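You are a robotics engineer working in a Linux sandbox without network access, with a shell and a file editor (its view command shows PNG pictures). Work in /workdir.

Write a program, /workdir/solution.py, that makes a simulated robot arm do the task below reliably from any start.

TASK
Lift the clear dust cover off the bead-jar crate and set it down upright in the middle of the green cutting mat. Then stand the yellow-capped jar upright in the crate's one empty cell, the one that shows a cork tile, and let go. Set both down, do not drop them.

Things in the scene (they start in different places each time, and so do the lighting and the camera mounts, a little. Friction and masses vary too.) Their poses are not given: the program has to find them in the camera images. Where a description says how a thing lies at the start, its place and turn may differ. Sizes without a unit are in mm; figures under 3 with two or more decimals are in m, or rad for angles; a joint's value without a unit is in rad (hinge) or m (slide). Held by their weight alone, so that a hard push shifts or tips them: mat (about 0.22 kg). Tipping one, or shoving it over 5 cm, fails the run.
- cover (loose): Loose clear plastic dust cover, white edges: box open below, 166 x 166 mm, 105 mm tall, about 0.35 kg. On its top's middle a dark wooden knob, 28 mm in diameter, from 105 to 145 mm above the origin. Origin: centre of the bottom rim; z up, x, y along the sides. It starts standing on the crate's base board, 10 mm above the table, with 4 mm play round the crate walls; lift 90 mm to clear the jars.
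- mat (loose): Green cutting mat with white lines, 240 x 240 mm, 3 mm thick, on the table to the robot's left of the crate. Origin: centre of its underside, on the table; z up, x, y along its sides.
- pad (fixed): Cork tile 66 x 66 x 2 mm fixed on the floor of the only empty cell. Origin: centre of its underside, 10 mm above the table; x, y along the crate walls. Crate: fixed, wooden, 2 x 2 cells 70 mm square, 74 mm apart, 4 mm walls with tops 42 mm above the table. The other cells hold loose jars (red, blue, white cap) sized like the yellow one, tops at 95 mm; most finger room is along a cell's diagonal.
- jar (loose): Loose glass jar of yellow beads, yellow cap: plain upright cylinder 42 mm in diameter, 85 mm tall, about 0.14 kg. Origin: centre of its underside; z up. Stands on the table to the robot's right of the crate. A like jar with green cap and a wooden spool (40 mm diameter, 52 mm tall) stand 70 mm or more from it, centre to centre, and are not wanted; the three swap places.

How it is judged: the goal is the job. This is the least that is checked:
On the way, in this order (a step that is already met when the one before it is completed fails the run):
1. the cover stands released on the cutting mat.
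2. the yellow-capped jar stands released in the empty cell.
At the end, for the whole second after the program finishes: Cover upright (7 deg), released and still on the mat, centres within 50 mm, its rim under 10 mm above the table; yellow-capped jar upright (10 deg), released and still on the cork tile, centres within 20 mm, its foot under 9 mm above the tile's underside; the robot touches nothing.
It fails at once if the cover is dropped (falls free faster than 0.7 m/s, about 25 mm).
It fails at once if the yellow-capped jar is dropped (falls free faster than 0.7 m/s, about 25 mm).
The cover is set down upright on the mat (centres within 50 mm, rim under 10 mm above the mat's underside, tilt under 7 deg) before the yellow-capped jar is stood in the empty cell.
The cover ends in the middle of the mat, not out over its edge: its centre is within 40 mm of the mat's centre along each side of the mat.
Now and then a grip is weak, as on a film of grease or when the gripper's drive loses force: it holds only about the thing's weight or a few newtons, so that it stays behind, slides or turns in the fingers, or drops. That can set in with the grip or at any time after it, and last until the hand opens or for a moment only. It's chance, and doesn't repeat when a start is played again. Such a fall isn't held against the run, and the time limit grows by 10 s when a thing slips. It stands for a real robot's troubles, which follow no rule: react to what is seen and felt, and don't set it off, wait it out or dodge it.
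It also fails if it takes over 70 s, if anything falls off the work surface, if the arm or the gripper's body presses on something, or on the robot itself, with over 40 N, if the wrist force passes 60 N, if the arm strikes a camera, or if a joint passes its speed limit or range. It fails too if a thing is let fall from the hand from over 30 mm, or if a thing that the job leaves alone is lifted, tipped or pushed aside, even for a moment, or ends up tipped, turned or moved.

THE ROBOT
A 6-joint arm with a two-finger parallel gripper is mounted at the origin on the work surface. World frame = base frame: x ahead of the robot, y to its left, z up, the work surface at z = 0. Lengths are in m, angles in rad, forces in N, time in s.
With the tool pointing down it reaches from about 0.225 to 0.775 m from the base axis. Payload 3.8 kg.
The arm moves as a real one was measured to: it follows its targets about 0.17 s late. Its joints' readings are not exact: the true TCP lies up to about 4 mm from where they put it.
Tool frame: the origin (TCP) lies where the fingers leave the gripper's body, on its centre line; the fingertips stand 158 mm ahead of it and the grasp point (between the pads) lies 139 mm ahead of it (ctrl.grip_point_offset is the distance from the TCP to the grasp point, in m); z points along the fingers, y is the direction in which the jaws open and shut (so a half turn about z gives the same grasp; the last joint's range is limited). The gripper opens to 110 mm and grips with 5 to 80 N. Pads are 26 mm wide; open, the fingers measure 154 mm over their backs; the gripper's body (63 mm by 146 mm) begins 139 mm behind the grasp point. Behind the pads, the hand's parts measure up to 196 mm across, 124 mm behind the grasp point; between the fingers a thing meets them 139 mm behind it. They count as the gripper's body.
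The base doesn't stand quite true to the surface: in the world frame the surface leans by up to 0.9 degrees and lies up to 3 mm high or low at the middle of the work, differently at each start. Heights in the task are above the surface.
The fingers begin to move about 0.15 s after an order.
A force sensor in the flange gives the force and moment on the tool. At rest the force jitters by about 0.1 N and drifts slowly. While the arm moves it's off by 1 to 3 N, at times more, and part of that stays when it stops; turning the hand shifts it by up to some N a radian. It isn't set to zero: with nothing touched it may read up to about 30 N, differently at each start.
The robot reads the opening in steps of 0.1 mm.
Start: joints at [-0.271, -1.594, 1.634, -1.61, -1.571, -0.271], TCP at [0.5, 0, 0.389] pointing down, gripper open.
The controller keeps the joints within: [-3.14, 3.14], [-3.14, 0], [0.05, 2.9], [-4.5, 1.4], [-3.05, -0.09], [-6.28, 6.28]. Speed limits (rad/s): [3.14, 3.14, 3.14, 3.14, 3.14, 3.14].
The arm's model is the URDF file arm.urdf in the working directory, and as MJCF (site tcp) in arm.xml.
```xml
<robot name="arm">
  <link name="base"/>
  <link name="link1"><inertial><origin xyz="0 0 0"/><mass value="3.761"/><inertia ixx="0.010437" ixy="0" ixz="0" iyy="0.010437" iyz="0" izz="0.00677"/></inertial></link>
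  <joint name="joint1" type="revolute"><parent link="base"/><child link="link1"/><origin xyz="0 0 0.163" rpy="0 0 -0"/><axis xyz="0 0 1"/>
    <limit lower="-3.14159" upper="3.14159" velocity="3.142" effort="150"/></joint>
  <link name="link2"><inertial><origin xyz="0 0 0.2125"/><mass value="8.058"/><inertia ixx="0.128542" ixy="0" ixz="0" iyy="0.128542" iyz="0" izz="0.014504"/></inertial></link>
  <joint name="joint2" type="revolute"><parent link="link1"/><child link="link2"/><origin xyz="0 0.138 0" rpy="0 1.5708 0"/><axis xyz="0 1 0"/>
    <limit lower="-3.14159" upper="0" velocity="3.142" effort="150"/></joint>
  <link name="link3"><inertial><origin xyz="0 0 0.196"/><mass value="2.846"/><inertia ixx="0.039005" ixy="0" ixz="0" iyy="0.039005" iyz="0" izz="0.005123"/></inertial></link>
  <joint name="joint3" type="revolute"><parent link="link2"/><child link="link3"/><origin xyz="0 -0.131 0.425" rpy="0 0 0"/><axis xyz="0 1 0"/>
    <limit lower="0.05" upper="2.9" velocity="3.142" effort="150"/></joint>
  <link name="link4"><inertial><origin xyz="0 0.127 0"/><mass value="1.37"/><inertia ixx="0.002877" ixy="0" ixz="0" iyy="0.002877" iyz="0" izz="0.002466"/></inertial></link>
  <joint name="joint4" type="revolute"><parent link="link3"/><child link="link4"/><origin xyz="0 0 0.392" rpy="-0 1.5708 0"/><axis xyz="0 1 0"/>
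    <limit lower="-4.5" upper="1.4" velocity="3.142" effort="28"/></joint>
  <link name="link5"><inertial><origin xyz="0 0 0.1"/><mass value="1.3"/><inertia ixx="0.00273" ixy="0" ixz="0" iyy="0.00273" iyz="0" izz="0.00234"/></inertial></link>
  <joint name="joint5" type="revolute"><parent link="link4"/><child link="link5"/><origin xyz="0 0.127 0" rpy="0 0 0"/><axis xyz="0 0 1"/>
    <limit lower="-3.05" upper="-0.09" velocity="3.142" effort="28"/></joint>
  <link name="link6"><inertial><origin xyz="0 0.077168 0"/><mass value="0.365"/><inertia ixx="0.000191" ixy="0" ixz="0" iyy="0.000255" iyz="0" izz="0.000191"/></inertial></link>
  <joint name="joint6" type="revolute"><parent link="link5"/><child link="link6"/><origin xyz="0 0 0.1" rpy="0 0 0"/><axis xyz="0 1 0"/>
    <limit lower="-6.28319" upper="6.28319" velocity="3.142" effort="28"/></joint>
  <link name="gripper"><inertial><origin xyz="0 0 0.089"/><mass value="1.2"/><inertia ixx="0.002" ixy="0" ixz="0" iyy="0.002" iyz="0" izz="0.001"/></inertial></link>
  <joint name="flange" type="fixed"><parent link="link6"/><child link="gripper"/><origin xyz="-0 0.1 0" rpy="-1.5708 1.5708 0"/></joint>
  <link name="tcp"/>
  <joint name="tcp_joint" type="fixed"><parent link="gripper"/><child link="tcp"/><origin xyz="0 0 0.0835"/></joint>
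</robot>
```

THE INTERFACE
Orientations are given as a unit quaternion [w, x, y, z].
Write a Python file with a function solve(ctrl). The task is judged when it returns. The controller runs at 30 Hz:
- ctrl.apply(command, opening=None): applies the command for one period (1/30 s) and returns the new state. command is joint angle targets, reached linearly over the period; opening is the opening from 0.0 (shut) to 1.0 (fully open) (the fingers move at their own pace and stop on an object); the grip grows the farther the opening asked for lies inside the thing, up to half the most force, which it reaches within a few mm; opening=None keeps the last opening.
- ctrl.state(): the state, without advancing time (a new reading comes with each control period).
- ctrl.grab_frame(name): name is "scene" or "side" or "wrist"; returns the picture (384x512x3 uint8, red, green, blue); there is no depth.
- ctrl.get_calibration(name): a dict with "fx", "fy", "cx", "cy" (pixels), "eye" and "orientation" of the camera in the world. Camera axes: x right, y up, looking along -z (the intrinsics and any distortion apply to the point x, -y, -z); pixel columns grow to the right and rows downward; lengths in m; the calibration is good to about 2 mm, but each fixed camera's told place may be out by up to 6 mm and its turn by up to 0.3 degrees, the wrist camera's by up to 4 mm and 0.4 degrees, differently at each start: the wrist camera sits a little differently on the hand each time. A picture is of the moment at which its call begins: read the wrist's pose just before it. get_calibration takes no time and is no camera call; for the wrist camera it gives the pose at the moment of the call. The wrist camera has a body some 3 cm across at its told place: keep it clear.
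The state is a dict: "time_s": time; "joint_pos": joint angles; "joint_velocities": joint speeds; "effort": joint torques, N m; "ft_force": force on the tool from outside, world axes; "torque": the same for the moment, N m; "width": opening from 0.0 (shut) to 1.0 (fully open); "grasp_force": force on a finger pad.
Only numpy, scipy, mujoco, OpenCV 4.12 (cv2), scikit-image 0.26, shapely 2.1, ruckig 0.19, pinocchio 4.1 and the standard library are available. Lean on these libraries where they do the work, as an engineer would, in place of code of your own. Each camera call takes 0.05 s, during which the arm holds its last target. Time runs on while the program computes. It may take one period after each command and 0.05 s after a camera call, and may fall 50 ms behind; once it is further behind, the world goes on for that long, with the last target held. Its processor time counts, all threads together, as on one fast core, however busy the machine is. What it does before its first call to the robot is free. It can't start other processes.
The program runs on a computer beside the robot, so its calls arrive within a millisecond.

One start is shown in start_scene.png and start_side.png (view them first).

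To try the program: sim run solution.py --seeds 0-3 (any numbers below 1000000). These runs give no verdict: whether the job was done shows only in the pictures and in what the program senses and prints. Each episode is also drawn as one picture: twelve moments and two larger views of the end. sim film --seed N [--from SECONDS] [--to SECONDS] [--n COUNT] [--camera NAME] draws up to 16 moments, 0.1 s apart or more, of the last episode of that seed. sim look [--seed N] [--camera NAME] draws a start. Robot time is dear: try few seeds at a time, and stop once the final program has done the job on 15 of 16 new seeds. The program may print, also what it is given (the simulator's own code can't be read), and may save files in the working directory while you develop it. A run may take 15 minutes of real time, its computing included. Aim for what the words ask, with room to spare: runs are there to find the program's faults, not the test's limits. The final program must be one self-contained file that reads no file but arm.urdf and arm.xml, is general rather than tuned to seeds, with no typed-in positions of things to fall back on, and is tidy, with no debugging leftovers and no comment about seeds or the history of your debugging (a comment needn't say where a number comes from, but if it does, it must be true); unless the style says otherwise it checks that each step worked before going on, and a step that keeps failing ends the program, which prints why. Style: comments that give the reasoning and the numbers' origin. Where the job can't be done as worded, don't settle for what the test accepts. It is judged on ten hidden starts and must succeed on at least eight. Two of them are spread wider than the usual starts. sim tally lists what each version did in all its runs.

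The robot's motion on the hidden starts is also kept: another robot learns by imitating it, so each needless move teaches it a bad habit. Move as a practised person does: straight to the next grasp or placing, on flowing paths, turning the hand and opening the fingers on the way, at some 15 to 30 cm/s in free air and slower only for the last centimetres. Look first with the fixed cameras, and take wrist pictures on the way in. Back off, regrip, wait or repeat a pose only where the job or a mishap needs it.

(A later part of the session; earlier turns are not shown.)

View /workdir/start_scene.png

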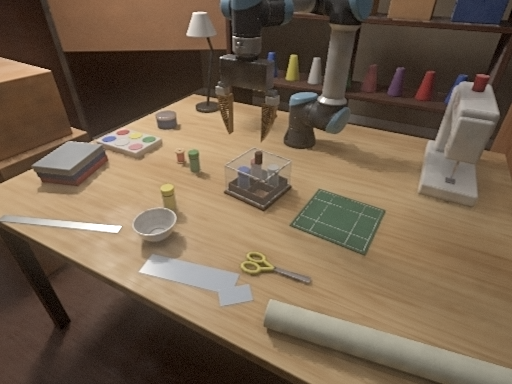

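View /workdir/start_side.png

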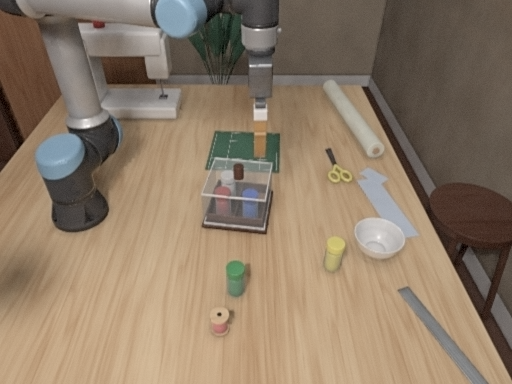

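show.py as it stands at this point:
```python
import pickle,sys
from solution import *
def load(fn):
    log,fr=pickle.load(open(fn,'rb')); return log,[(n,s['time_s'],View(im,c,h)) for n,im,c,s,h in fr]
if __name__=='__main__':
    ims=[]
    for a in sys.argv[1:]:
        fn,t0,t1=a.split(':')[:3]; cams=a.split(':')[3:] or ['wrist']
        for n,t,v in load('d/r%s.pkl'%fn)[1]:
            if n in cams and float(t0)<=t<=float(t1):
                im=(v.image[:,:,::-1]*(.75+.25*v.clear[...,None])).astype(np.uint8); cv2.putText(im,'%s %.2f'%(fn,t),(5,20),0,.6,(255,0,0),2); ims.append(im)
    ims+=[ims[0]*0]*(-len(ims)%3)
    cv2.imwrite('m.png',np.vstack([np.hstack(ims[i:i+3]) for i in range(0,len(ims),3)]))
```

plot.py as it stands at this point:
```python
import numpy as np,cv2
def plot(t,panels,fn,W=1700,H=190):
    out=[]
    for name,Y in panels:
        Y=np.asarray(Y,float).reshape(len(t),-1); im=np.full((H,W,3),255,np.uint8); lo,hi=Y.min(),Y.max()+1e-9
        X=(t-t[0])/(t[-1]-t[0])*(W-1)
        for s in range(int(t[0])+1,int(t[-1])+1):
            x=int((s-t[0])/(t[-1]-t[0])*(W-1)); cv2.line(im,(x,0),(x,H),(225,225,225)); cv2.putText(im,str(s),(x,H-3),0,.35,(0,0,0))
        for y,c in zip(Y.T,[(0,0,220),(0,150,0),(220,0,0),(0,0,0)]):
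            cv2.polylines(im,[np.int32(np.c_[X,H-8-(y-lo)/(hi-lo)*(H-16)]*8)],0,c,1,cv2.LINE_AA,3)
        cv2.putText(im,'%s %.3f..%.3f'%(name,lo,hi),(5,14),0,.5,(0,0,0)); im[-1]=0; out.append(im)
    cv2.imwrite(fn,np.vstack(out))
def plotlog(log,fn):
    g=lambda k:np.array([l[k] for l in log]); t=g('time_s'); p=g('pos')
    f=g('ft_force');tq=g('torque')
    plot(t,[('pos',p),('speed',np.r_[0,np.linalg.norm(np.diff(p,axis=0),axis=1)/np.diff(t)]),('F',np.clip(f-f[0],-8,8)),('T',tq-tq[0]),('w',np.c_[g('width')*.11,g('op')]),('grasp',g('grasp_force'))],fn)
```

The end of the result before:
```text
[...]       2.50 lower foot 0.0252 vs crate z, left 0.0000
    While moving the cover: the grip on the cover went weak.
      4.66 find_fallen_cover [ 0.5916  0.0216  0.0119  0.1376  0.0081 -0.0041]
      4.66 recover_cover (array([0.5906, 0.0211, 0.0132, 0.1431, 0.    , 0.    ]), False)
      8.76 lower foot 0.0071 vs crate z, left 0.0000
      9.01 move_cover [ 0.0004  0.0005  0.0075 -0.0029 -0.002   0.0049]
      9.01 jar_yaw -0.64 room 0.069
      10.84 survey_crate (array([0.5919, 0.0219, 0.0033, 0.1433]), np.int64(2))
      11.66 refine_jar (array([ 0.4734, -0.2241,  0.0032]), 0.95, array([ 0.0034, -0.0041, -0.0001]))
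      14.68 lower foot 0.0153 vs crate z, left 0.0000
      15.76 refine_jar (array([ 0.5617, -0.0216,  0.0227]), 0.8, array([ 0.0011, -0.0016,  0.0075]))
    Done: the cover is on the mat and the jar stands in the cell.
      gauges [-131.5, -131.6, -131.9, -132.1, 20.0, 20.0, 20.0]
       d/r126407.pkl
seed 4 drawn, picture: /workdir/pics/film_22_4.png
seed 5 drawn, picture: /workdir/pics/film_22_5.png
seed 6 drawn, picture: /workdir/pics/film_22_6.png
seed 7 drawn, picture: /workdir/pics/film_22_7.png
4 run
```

```bash
cd /workdir; sim film --seed 4 --from 9 --to 24 --n 16 --camera side; python show.py 128102:7.5:13 128353:4.5:6.2 126407:2:2.6 129663:13.9:14.1; python -c "
import pickle;from plot import *
import numpy as np
np.set_printoptions(precision=4,suppress=True,linewidth=150)
plotlog(pickle.load(open('d/r129663.pkl','rb'))[0],'pl.png')
for k,a,b in ((126407,1.5,2.8),(128102,10,11.2),(129663,24.5,27.3)):
  log=pickle.load(open('d/r%d.pkl'%k,'rb'))[0]
  for l in log:
    if a<l['time_s']<b: print('%.2f tz %.4f'%(l['time_s'],l['tg'][2]),l['pos'],np.round(l['ft_force']-log[0]['ft_force'],1),'%.4f %.3f %.1f'%(l['width']*.11,l['op'],l['grasp_force']))
"
```

View /workdir/m.png

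```text
picture: /workdir/pics/part_0_4.png
1.52 tz 0.1452 [0.5907 0.0195 0.1457] [ 0.1 -0.   0.6] 0.0401 0.019 0.0
1.55 tz 0.1452 [0.5907 0.0195 0.1455] [-0.2 -0.1  0.5] 0.0297 0.019 0.3
1.58 tz 0.1452 [0.5908 0.0195 0.1454] [-0.8 -0.7  2.6] 0.0250 0.019 40.7
1.67 tz 0.1452 [0.5908 0.0195 0.1454] [-1.6 -0.3  3.4] 0.0250 0.019 40.0
1.70 tz 0.1455 [0.5908 0.0195 0.1454] [-1.7 -0.5  3.5] 0.0250 0.019 40.0
1.73 tz 0.1462 [0.5908 0.0195 0.1454] [-1.7 -0.6  3.2] 0.0250 0.031 40.0
1.77 tz 0.1475 [0.5908 0.0195 0.1455] [-0.4 -0.6  0.9] 0.0250 0.031 40.0
1.80 tz 0.1497 [0.5907 0.0195 0.1456] [-0.1 -0.3 -1.8] 0.0250 0.031 40.0
1.83 tz 0.1529 [0.5906 0.0196 0.1458] [-0.3 -0.6 -3.5] 0.0250 0.031 40.0
1.87 tz 0.1569 [0.5905 0.0195 0.1466] [-0.5  0.1 -3.9] 0.0265 0.031 4.4
1.90 tz 0.1608 [0.5905 0.0195 0.1479] [ 0.6  0.4 -1.5] 0.0287 0.031 0.0
1.93 tz 0.1637 [0.5906 0.0195 0.15  ] [ 0.8  1.  -2. ] 0.0299 0.031 0.0
1.97 tz 0.1657 [0.5907 0.0195 0.1525] [ 1.2  0.1 -1.4] 0.0305 0.031 0.0
2.00 tz 0.1666 [0.5907 0.0195 0.1553] [ 1.4 -0.3 -0.5] 0.0307 0.031 0.0
2.03 tz 0.1666 [0.5908 0.0195 0.158 ] [ 1.1 -0.4  0.1] 0.0309 0.031 0.0
2.07 tz 0.1666 [0.5909 0.0195 0.1604] [0.4 0.  0.1] 0.0310 0.031 0.0
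2.10 tz 0.1666 [0.591  0.0195 0.1622] [-0.5 -0.1  0.3] 0.0310 0.031 0.0
2.13 tz 0.1666 [0.591  0.0195 0.1636] [-0.1 -0.2 -0.2] 0.0310 0.031 0.0
2.17 tz 0.1666 [0.5909 0.0195 0.1646] [ 0.2  0.2 -0.9] 0.0310 0.031 0.0
2.20 tz 0.1665 [0.5909 0.0195 0.1652] [-0.1 -0.2 -0.6] 0.0310 0.031 0.0
2.23 tz 0.1660 [0.5909 0.0195 0.1657] [-0.4 -0.1 -0.5] 0.0310 0.031 0.0
2.27 tz 0.1650 [0.5909 0.0195 0.1659] [-0.5  0.1 -0.3] 0.0310 0.031 0.0
2.30 tz 0.1634 [0.5909 0.0195 0.166 ] [-0.  -0.  -0.3] 0.0310 0.031 0.0
2.33 tz 0.1614 [0.5909 0.0195 0.1658] [-0.   0.  -0.5] 0.0310 0.019 0.0
2.37 tz 0.1594 [0.5909 0.0195 0.1653] [-0.1  0.2 -0. ] 0.0310 0.019 0.0
2.40 tz 0.1574 [0.5909 0.0195 0.1645] [0.  0.3 0.4] 0.0310 0.019 0.0
2.43 tz 0.1558 [0.5909 0.0195 0.1633] [-0.3  0.3  0.2] 0.0310 0.019 0.0
2.47 tz 0.1545 [0.5908 0.0195 0.1618] [0.3 0.1 0.3] 0.0294 0.019 0.0
2.50 tz 0.1536 [0.5909 0.0194 0.1605] [-7.1  1.5 31.7] 0.0245 0.019 33.9
2.53 tz 0.1605 [0.5913 0.0193 0.1602] [-11.2   1.7  40. ] 0.0242 0.060 40.1
2.57 tz 0.1605 [0.5917 0.0193 0.1602] [-11.9   1.4  41.5] 0.0242 0.060 40.1
2.60 tz 0.1605 [0.5917 0.0193 0.1605] [-7.9  0.8 28.6] 0.0242 0.060 40.1
2.63 tz 0.1605 [0.5916 0.0193 0.1607] [-4.2  0.5 19.4] 0.0242 0.060 40.1
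2.67 tz 0.1605 [0.5916 0.0193 0.1607] [0.6 0.1 3.1] 0.0258 0.060 3.5
2.70 tz 0.1605 [0.5912 0.0194 0.1603] [0.7 0.3 0.4] 0.0334 0.060 0.0
2.73 tz 0.1605 [0.591  0.0194 0.16  ] [ 0.9  0.1 -0.2] 0.0440 0.060 0.0
2.77 tz 0.1605 [0.5909 0.0194 0.1601] [0.8 0.2 0.1] 0.0521 0.060 0.0
10.03 tz 0.1318 [ 0.5281 -0.1243  0.132 ] [-2.1 -1.7 -0.7] 0.0393 0.033 40.0
10.07 tz 0.1318 [ 0.5244 -0.1157  0.132 ] [-1.2 -1.7 -0.8] 0.0393 0.033 40.0
10.10 tz 0.1318 [ 0.5206 -0.1072  0.132 ] [-1.6 -0.6 -0.8] 0.0393 0.033 40.0
10.13 tz 0.1318 [ 0.5168 -0.0986  0.132 ] [-0.5 -0.2 -1.1] 0.0393 0.033 40.0
10.17 tz 0.1318 [ 0.513 -0.09   0.132] [-1.7 -1.1 -0.8] 0.0393 0.033 40.0
10.20 tz 0.1318 [ 0.5092 -0.0815  0.132 ] [-1.  -0.5 -2. ] 0.0393 0.033 40.0
10.23 tz 0.1313 [ 0.5055 -0.073   0.1319] [-0.4 -1.7 -2.2] 0.0393 0.033 40.0
10.32 tz 0.1291 [ 0.4958 -0.0509  0.1318] [-2.9  2.7 -1.9] 0.0393 0.033 40.0
10.35 tz 0.1267 [ 0.4924 -0.0433  0.1316] [-2.  -0.7 -1.2] 0.0393 0.033 40.0
10.38 tz 0.1234 [ 0.4891 -0.0358  0.1311] [-1.9 -1.4 -1.7] 0.0393 0.033 40.0
10.42 tz 0.1193 [ 0.4859 -0.0285  0.1301] [-1.3  0.4 -0.9] 0.0393 0.033 40.0
10.45 tz 0.1147 [ 0.4828 -0.0216  0.1286] [-2.5  0.8 -0.8] 0.0393 0.033 40.0
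10.48 tz 0.1096 [ 0.48   -0.0154  0.1264] [-1.6  0.2 -1.1] 0.0393 0.033 40.0
10.52 tz 0.1044 [ 0.4775 -0.0099  0.1236] [-3.3  0.4 -0.9] 0.0393 0.033 40.0
10.55 tz 0.0994 [ 0.4754 -0.0052  0.1202] [-2.   0.2 -0.9] 0.0393 0.045 40.0
10.58 tz 0.0946 [ 0.4736 -0.0014  0.1163] [-1.3 -0.3 -1. ] 0.0393 0.045 40.0
10.62 tz 0.0903 [0.4722 0.0017 0.1121] [-1.5  0.6 -1.8] 0.0393 0.045 40.0
10.65 tz 0.0868 [0.4711 0.0041 0.1076] [-1.8  0.6 -2.3] 0.0393 0.045 40.0
10.68 tz 0.0841 [0.4702 0.0058 0.1031] [-2.4  0.3 -2.8] 0.0408 0.045 5.1
10.72 tz 0.0823 [0.4696 0.007  0.0988] [-0.9 -0.6 -0.7] 0.0429 0.045 0.0
10.75 tz 0.0811 [0.4692 0.0079 0.0949] [-1.  -0.1 -0.6] 0.0439 0.045 0.0
10.78 tz 0.0801 [0.4688 0.0085 0.0915] [-0.5 -0.5 -0.6] 0.0445 0.045 0.0
10.82 tz 0.0795 [0.4686 0.0088 0.0886] [-1.1 -0.2 -0.9] 0.0448 0.033 0.0
10.85 tz 0.0789 [0.4684 0.0091 0.0862] [-1.3 -0.9 -0.4] 0.0449 0.033 0.0
10.88 tz 0.0784 [0.4683 0.0093 0.0843] [-1.5 -1.7 -0.1] 0.0449 0.033 0.1
10.92 tz 0.0779 [0.4683 0.0094 0.0828] [-1.7 -1.6  0.6] 0.0450 0.033 0.4
10.95 tz 0.0773 [0.4683 0.0095 0.0816] [ 0.3 -2.8  2. ] 0.0434 0.033 1.0
10.98 tz 0.0768 [0.4685 0.0094 0.0807] [-1.9 -2.7 18.4] 0.0391 0.033 40.1
11.02 tz 0.0807 [0.4689 0.0093 0.0804] [-6.4 -1.8 29. ] 0.0391 0.074 40.0
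11.05 tz 0.0807 [0.4692 0.0092 0.0803] [-7.7 -1.3 32.2] 0.0391 0.074 40.1
11.08 tz 0.0807 [0.4692 0.0092 0.0805] [-6.2 -1.1 23.4] 0.0391 0.074 40.1
11.12 tz 0.0807 [0.469  0.0092 0.0806] [-4.3 -1.6 15.6] 0.0391 0.074 40.0
11.15 tz 0.0807 [0.469  0.0092 0.0807] [-1.1 -2.3  6.2] 0.0408 0.074 3.9
11.18 tz 0.0807 [0.4688 0.0093 0.0806] [-0.9 -0.9 -0.8] 0.0483 0.074 0.0
24.53 tz 0.1043 [ 0.5918 -0.1796  0.1398] [-0.7  3.9 -0.1] 0.0740 0.074 0.0
24.57 tz 0.0970 [ 0.5918 -0.1796  0.1325] [-0.3  5.  -0. ] 0.0740 0.074 0.0
24.60 tz 0.0902 [ 0.5918 -0.1796  0.1252] [ 0.1  4.6 -0.8] 0.0740 0.074 0.0
24.63 tz 0.0838 [ 0.5918 -0.1796  0.1179] [-0.7  3.5 -0.5] 0.0740 0.074 0.0
24.67 tz 0.0783 [ 0.5918 -0.1796  0.1106] [-0.3  4.6 -1. ] 0.0740 0.074 0.0
24.70 tz 0.0736 [ 0.5917 -0.1795  0.1036] [ 0.6  4.5 -0.6] 0.0740 0.074 0.0
24.73 tz 0.0698 [ 0.5917 -0.1795  0.0969] [ 1.3  4.  -0.7] 0.0740 0.074 0.0
24.77 tz 0.0669 [ 0.5916 -0.1795  0.0907] [1.7 3.1 0.2] 0.0740 0.074 0.0
24.80 tz 0.0649 [ 0.5915 -0.1794  0.085 ] [ 0.2  3.4 -0.4] 0.0740 0.074 0.0
24.83 tz 0.0638 [ 0.5914 -0.1794  0.08  ] [-0.   2.6 -0.7] 0.0740 0.074 0.0
24.87 tz 0.0632 [ 0.5914 -0.1793  0.0758] [-0.4  3.2 -0.2] 0.0740 0.074 0.0
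24.90 tz 0.0630 [ 0.5913 -0.1793  0.0724] [-0.1  3.2 -1.1] 0.0740 0.074 0.0
24.93 tz 0.0630 [ 0.5912 -0.1793  0.0697] [-0.4  2.3 -0.6] 0.0740 0.033 0.0
24.97 tz 0.0630 [ 0.5912 -0.1793  0.0676] [-0.6  2.7 -0.8] 0.0740 0.033 0.0
25.00 tz 0.0630 [ 0.5913 -0.1793  0.0662] [-0.8  3.   0.5] 0.0740 0.033 0.0
25.03 tz 0.0630 [ 0.5913 -0.1793  0.0652] [-0.1  2.8 -0.4] 0.0740 0.033 0.0
25.07 tz 0.0630 [ 0.5913 -0.1793  0.0645] [ 0.2  3.1 -0.4] 0.0724 0.033 0.0
25.10 tz 0.0630 [ 0.5913 -0.1793  0.064 ] [0.2 3.1 0.1] 0.0650 0.033 0.0
25.13 tz 0.0630 [ 0.5913 -0.1793  0.0637] [0.5 3.6 0.2] 0.0542 0.033 0.0
25.17 tz 0.0630 [ 0.5913 -0.1793  0.0634] [-0.   3.4  0.3] 0.0438 0.033 0.0
25.20 tz 0.0630 [ 0.5914 -0.1793  0.0633] [0.  4.2 2.8] 0.0386 0.033 40.5
25.28 tz 0.0630 [ 0.5914 -0.1793  0.0633] [-0.8  4.4  4. ] 0.0385 0.033 40.0
25.32 tz 0.0633 [ 0.5914 -0.1793  0.0633] [-1.1  4.3  3.8] 0.0385 0.033 40.0
25.35 tz 0.0640 [ 0.5914 -0.1793  0.0633] [-0.9  4.4  3.8] 0.0385 0.033 40.0
25.38 tz 0.0654 [ 0.5914 -0.1793  0.0634] [-0.3  3.3  1.1] 0.0385 0.033 40.0
25.42 tz 0.0676 [ 0.5913 -0.1793  0.0634] [-0.1  3.5 -1.2] 0.0399 0.033 12.2
25.45 tz 0.0701 [ 0.5913 -0.1793  0.0638] [-0.2  3.7 -1.3] 0.0408 0.033 5.3
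25.48 tz 0.0719 [ 0.5912 -0.1792  0.0645] [-0.1  3.3 -1.5] 0.0409 0.033 4.2
25.52 tz 0.0732 [ 0.5912 -0.1792  0.0657] [ 0.2  2.7 -1.4] 0.0410 0.033 4.0
25.55 tz 0.0738 [ 0.5912 -0.1793  0.0672] [-0.1  2.8 -0.7] 0.0410 0.033 3.9
25.58 tz 0.0738 [ 0.5913 -0.1793  0.0687] [ 0.2  3.6 -0.2] 0.0410 0.033 3.9
25.62 tz 0.0738 [ 0.5914 -0.1793  0.07  ] [-0.1  3.5 -0.6] 0.0410 0.033 3.9
25.65 tz 0.0738 [ 0.5914 -0.1793  0.0712] [ 0.3  3.2 -0.5] 0.0409 0.033 3.9
25.68 tz 0.0738 [ 0.5914 -0.1793  0.072 ] [ 0.3  3.6 -0.1] 0.0409 0.033 3.9
25.72 tz 0.0738 [ 0.5914 -0.1793  0.0725] [ 0.3  3.6 -0.4] 0.0409 0.033 3.9
25.75 tz 0.0736 [ 0.5914 -0.1793  0.0729] [ 0.   3.3 -0.3] 0.0409 0.033 3.9
25.78 tz 0.0732 [ 0.5914 -0.1793  0.0732] [ 0.   3.5 -0. ] 0.0409 0.033 3.9
25.82 tz 0.0725 [ 0.5914 -0.1793  0.0733] [ 0.3  3.4 -0.2] 0.0409 0.033 3.9
25.85 tz 0.0716 [ 0.5914 -0.1793  0.0734] [0.4 3.5 0.3] 0.0409 0.033 3.9
25.88 tz 0.0709 [ 0.5914 -0.1793  0.0732] [0.4 3.3 0.8] 0.0409 0.033 3.9
25.92 tz 0.0703 [ 0.5914 -0.1793  0.0729] [0.3 3.7 1.1] 0.0409 0.033 3.9
25.95 tz 0.0698 [ 0.5914 -0.1793  0.0725] [0.3 3.5 1. ] 0.0409 0.033 3.9
25.98 tz 0.0692 [ 0.5914 -0.1793  0.072 ] [0.1 3.9 0.9] 0.0409 0.033 3.9
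26.02 tz 0.0687 [ 0.5914 -0.1793  0.0714] [0.  3.9 0.8] 0.0409 0.033 3.9
26.05 tz 0.0682 [ 0.5914 -0.1793  0.0709] [0.2 3.9 0.6] 0.0409 0.033 3.9
26.08 tz 0.0676 [ 0.5914 -0.1793  0.0703] [0.3 3.8 0.9] 0.0410 0.033 3.9
26.12 tz 0.0671 [ 0.5914 -0.1793  0.0698] [0.2 3.8 1.3] 0.0410 0.033 3.9
26.15 tz 0.0666 [ 0.5914 -0.1793  0.0692] [0.7 4.1 1. ] 0.0410 0.033 3.9
26.18 tz 0.0660 [ 0.5914 -0.1793  0.0687] [0.6 3.4 0.7] 0.0410 0.033 3.9
26.22 tz 0.0655 [ 0.5914 -0.1793  0.0682] [0.  3.7 0.4] 0.0410 0.033 3.9
26.25 tz 0.0650 [ 0.5914 -0.1793  0.0676] [0.4 3.7 0.4] 0.0410 0.033 3.9
26.28 tz 0.0644 [ 0.5914 -0.1793  0.0671] [0.2 3.6 0.2] 0.0410 0.033 3.9
26.32 tz 0.0639 [ 0.5914 -0.1793  0.0666] [-0.   3.6  0.3] 0.0410 0.033 3.9
26.35 tz 0.0634 [ 0.5914 -0.1793  0.066 ] [-0.3  3.9  0.1] 0.0410 0.033 3.9
26.38 tz 0.0628 [ 0.5914 -0.1793  0.0655] [-0.7  3.6  0.1] 0.0410 0.033 3.9
26.42 tz 0.0623 [ 0.5914 -0.1793  0.0649] [-0.2  3.2  0.5] 0.0410 0.033 3.9
26.45 tz 0.0618 [ 0.5914 -0.1793  0.0644] [-0.5  3.5  0.6] 0.0410 0.033 3.9
26.48 tz 0.0612 [ 0.5914 -0.1793  0.0639] [-0.8  3.5  0.6] 0.0410 0.033 3.9
26.52 tz 0.0607 [ 0.5914 -0.1793  0.0633] [-0.8  3.2  0.5] 0.0410 0.033 3.9
26.55 tz 0.0602 [ 0.5914 -0.1793  0.0628] [-0.3  3.3  0.8] 0.0410 0.033 3.9
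26.58 tz 0.0596 [ 0.5914 -0.1793  0.0623] [0.3 3.4 0.8] 0.0410 0.033 3.9
26.62 tz 0.0591 [ 0.5914 -0.1793  0.0617] [-0.4  3.7  1.2] 0.0410 0.033 3.9
26.65 tz 0.0586 [ 0.5914 -0.1793  0.0612] [0.  3.4 0.7] 0.0410 0.033 3.9
26.68 tz 0.0580 [ 0.5914 -0.1793  0.0607] [0.  3.8 0.9] 0.0410 0.033 3.9
26.72 tz 0.0575 [ 0.5914 -0.1793  0.0601] [-0.2  3.4  1.2] 0.0410 0.033 3.9
26.75 tz 0.0570 [ 0.5914 -0.1793  0.0596] [-0.1  3.6  0.8] 0.0410 0.033 3.9
26.78 tz 0.0564 [ 0.5914 -0.1793  0.0591] [0.2 3.3 0.4] 0.0410 0.033 3.9
26.82 tz 0.0559 [ 0.5914 -0.1793  0.0585] [-0.2  3.5  0.7] 0.0410 0.033 3.9
26.85 tz 0.0554 [ 0.5914 -0.1793  0.058 ] [-0.2  3.8  0.6] 0.0410 0.033 3.9
26.88 tz 0.0548 [ 0.5914 -0.1793  0.0575] [-0.5  3.7  1.2] 0.0410 0.033 3.9
26.92 tz 0.0543 [ 0.5914 -0.1793  0.0569] [-0.2  3.9  0.8] 0.0410 0.033 3.9
26.95 tz 0.0538 [ 0.5914 -0.1793  0.0564] [-0.4  3.6  0.8] 0.0410 0.033 3.9
26.98 tz 0.0533 [ 0.5914 -0.1793  0.0559] [-0.3  3.8  1.1] 0.0410 0.033 3.9
27.02 tz 0.0530 [ 0.5914 -0.1793  0.0553] [-0.1  3.5  0.6] 0.0410 0.033 3.9
27.05 tz 0.0530 [ 0.5914 -0.1793  0.0548] [-0.4  3.6  1.1] 0.0410 0.033 3.9
27.08 tz 0.0530 [ 0.5914 -0.1793  0.0544] [0.  3.8 0.9] 0.0410 0.033 3.9
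27.12 tz 0.0530 [ 0.5914 -0.1793  0.054 ] [-0.1  3.8  0.7] 0.0410 0.074 3.9
27.15 tz 0.0530 [ 0.5914 -0.1793  0.0537] [-0.   3.9  1. ] 0.0410 0.074 3.9
27.18 tz 0.0530 [ 0.5914 -0.1793  0.0535] [0.2 3.9 1.1] 0.0410 0.074 3.9
27.22 tz 0.0530 [ 0.5914 -0.1793  0.0533] [0.4 3.8 1.2] 0.0410 0.074 3.9
27.25 tz 0.0530 [ 0.5914 -0.1793  0.0532] [0.4 3.7 1. ] 0.0425 0.074 0.0
27.28 tz 0.0530 [ 0.5913 -0.1793  0.0531] [0.  3.7 0.9] 0.0500 0.074 0.0
```

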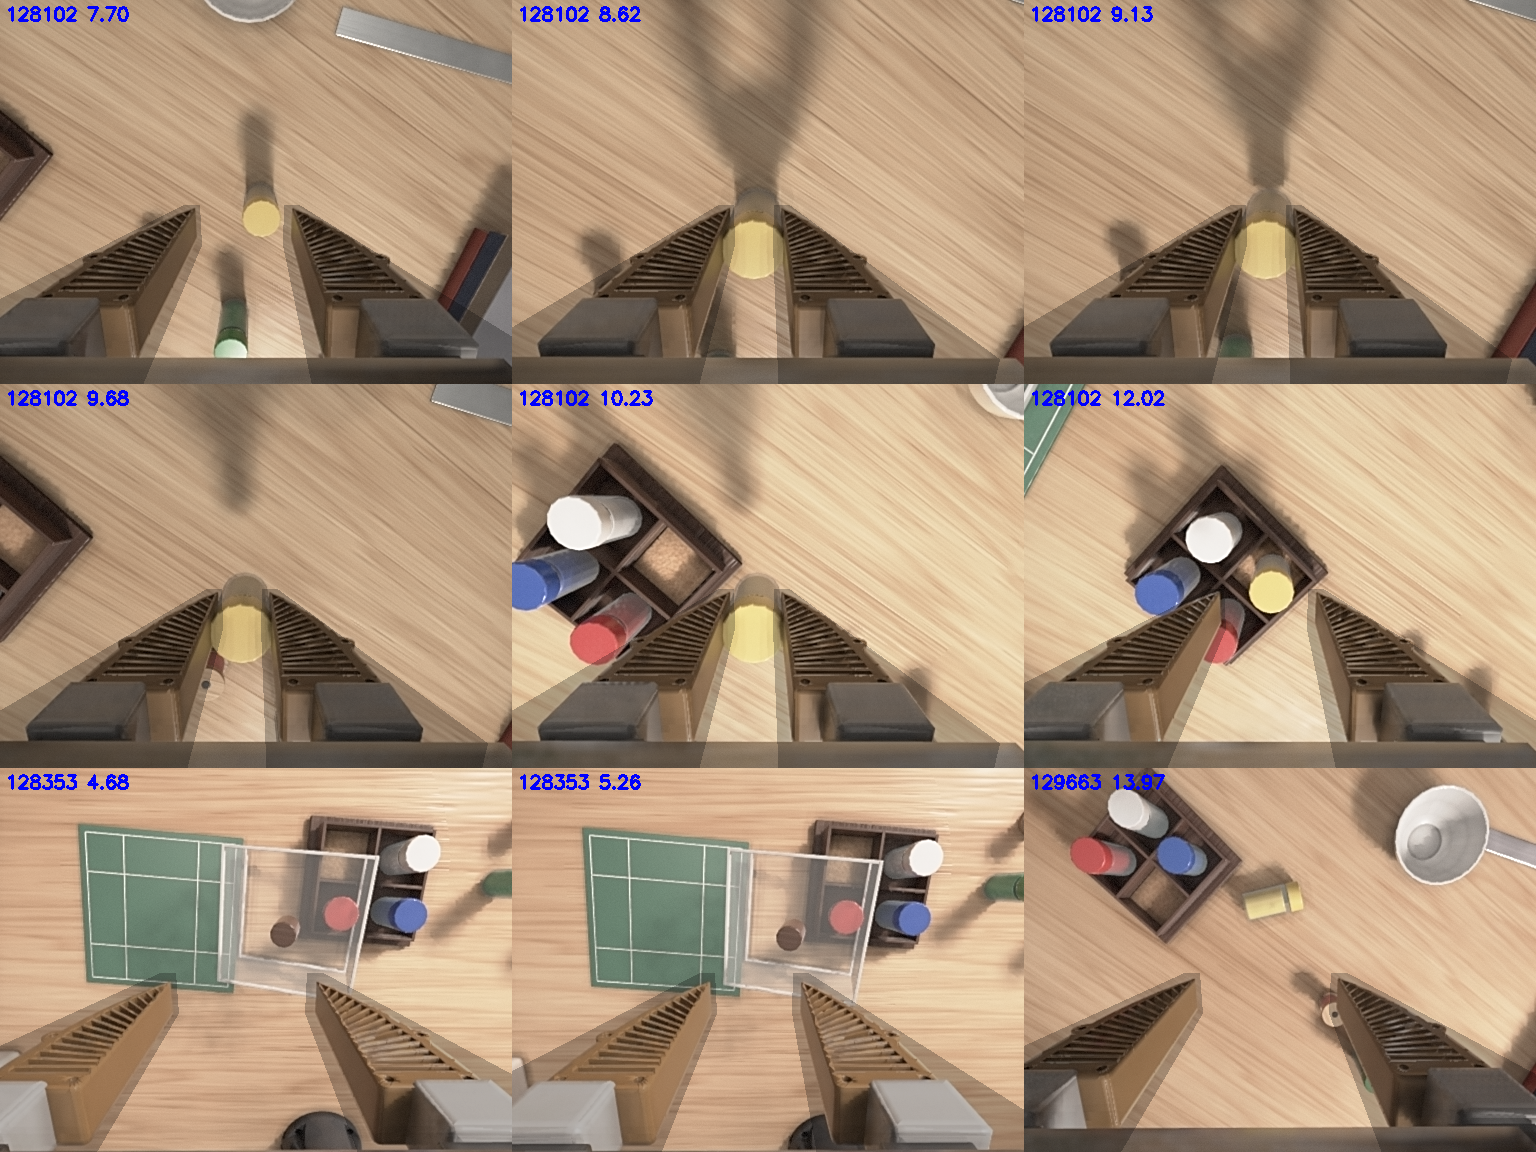

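View /workdir/pics/part_0_4.png

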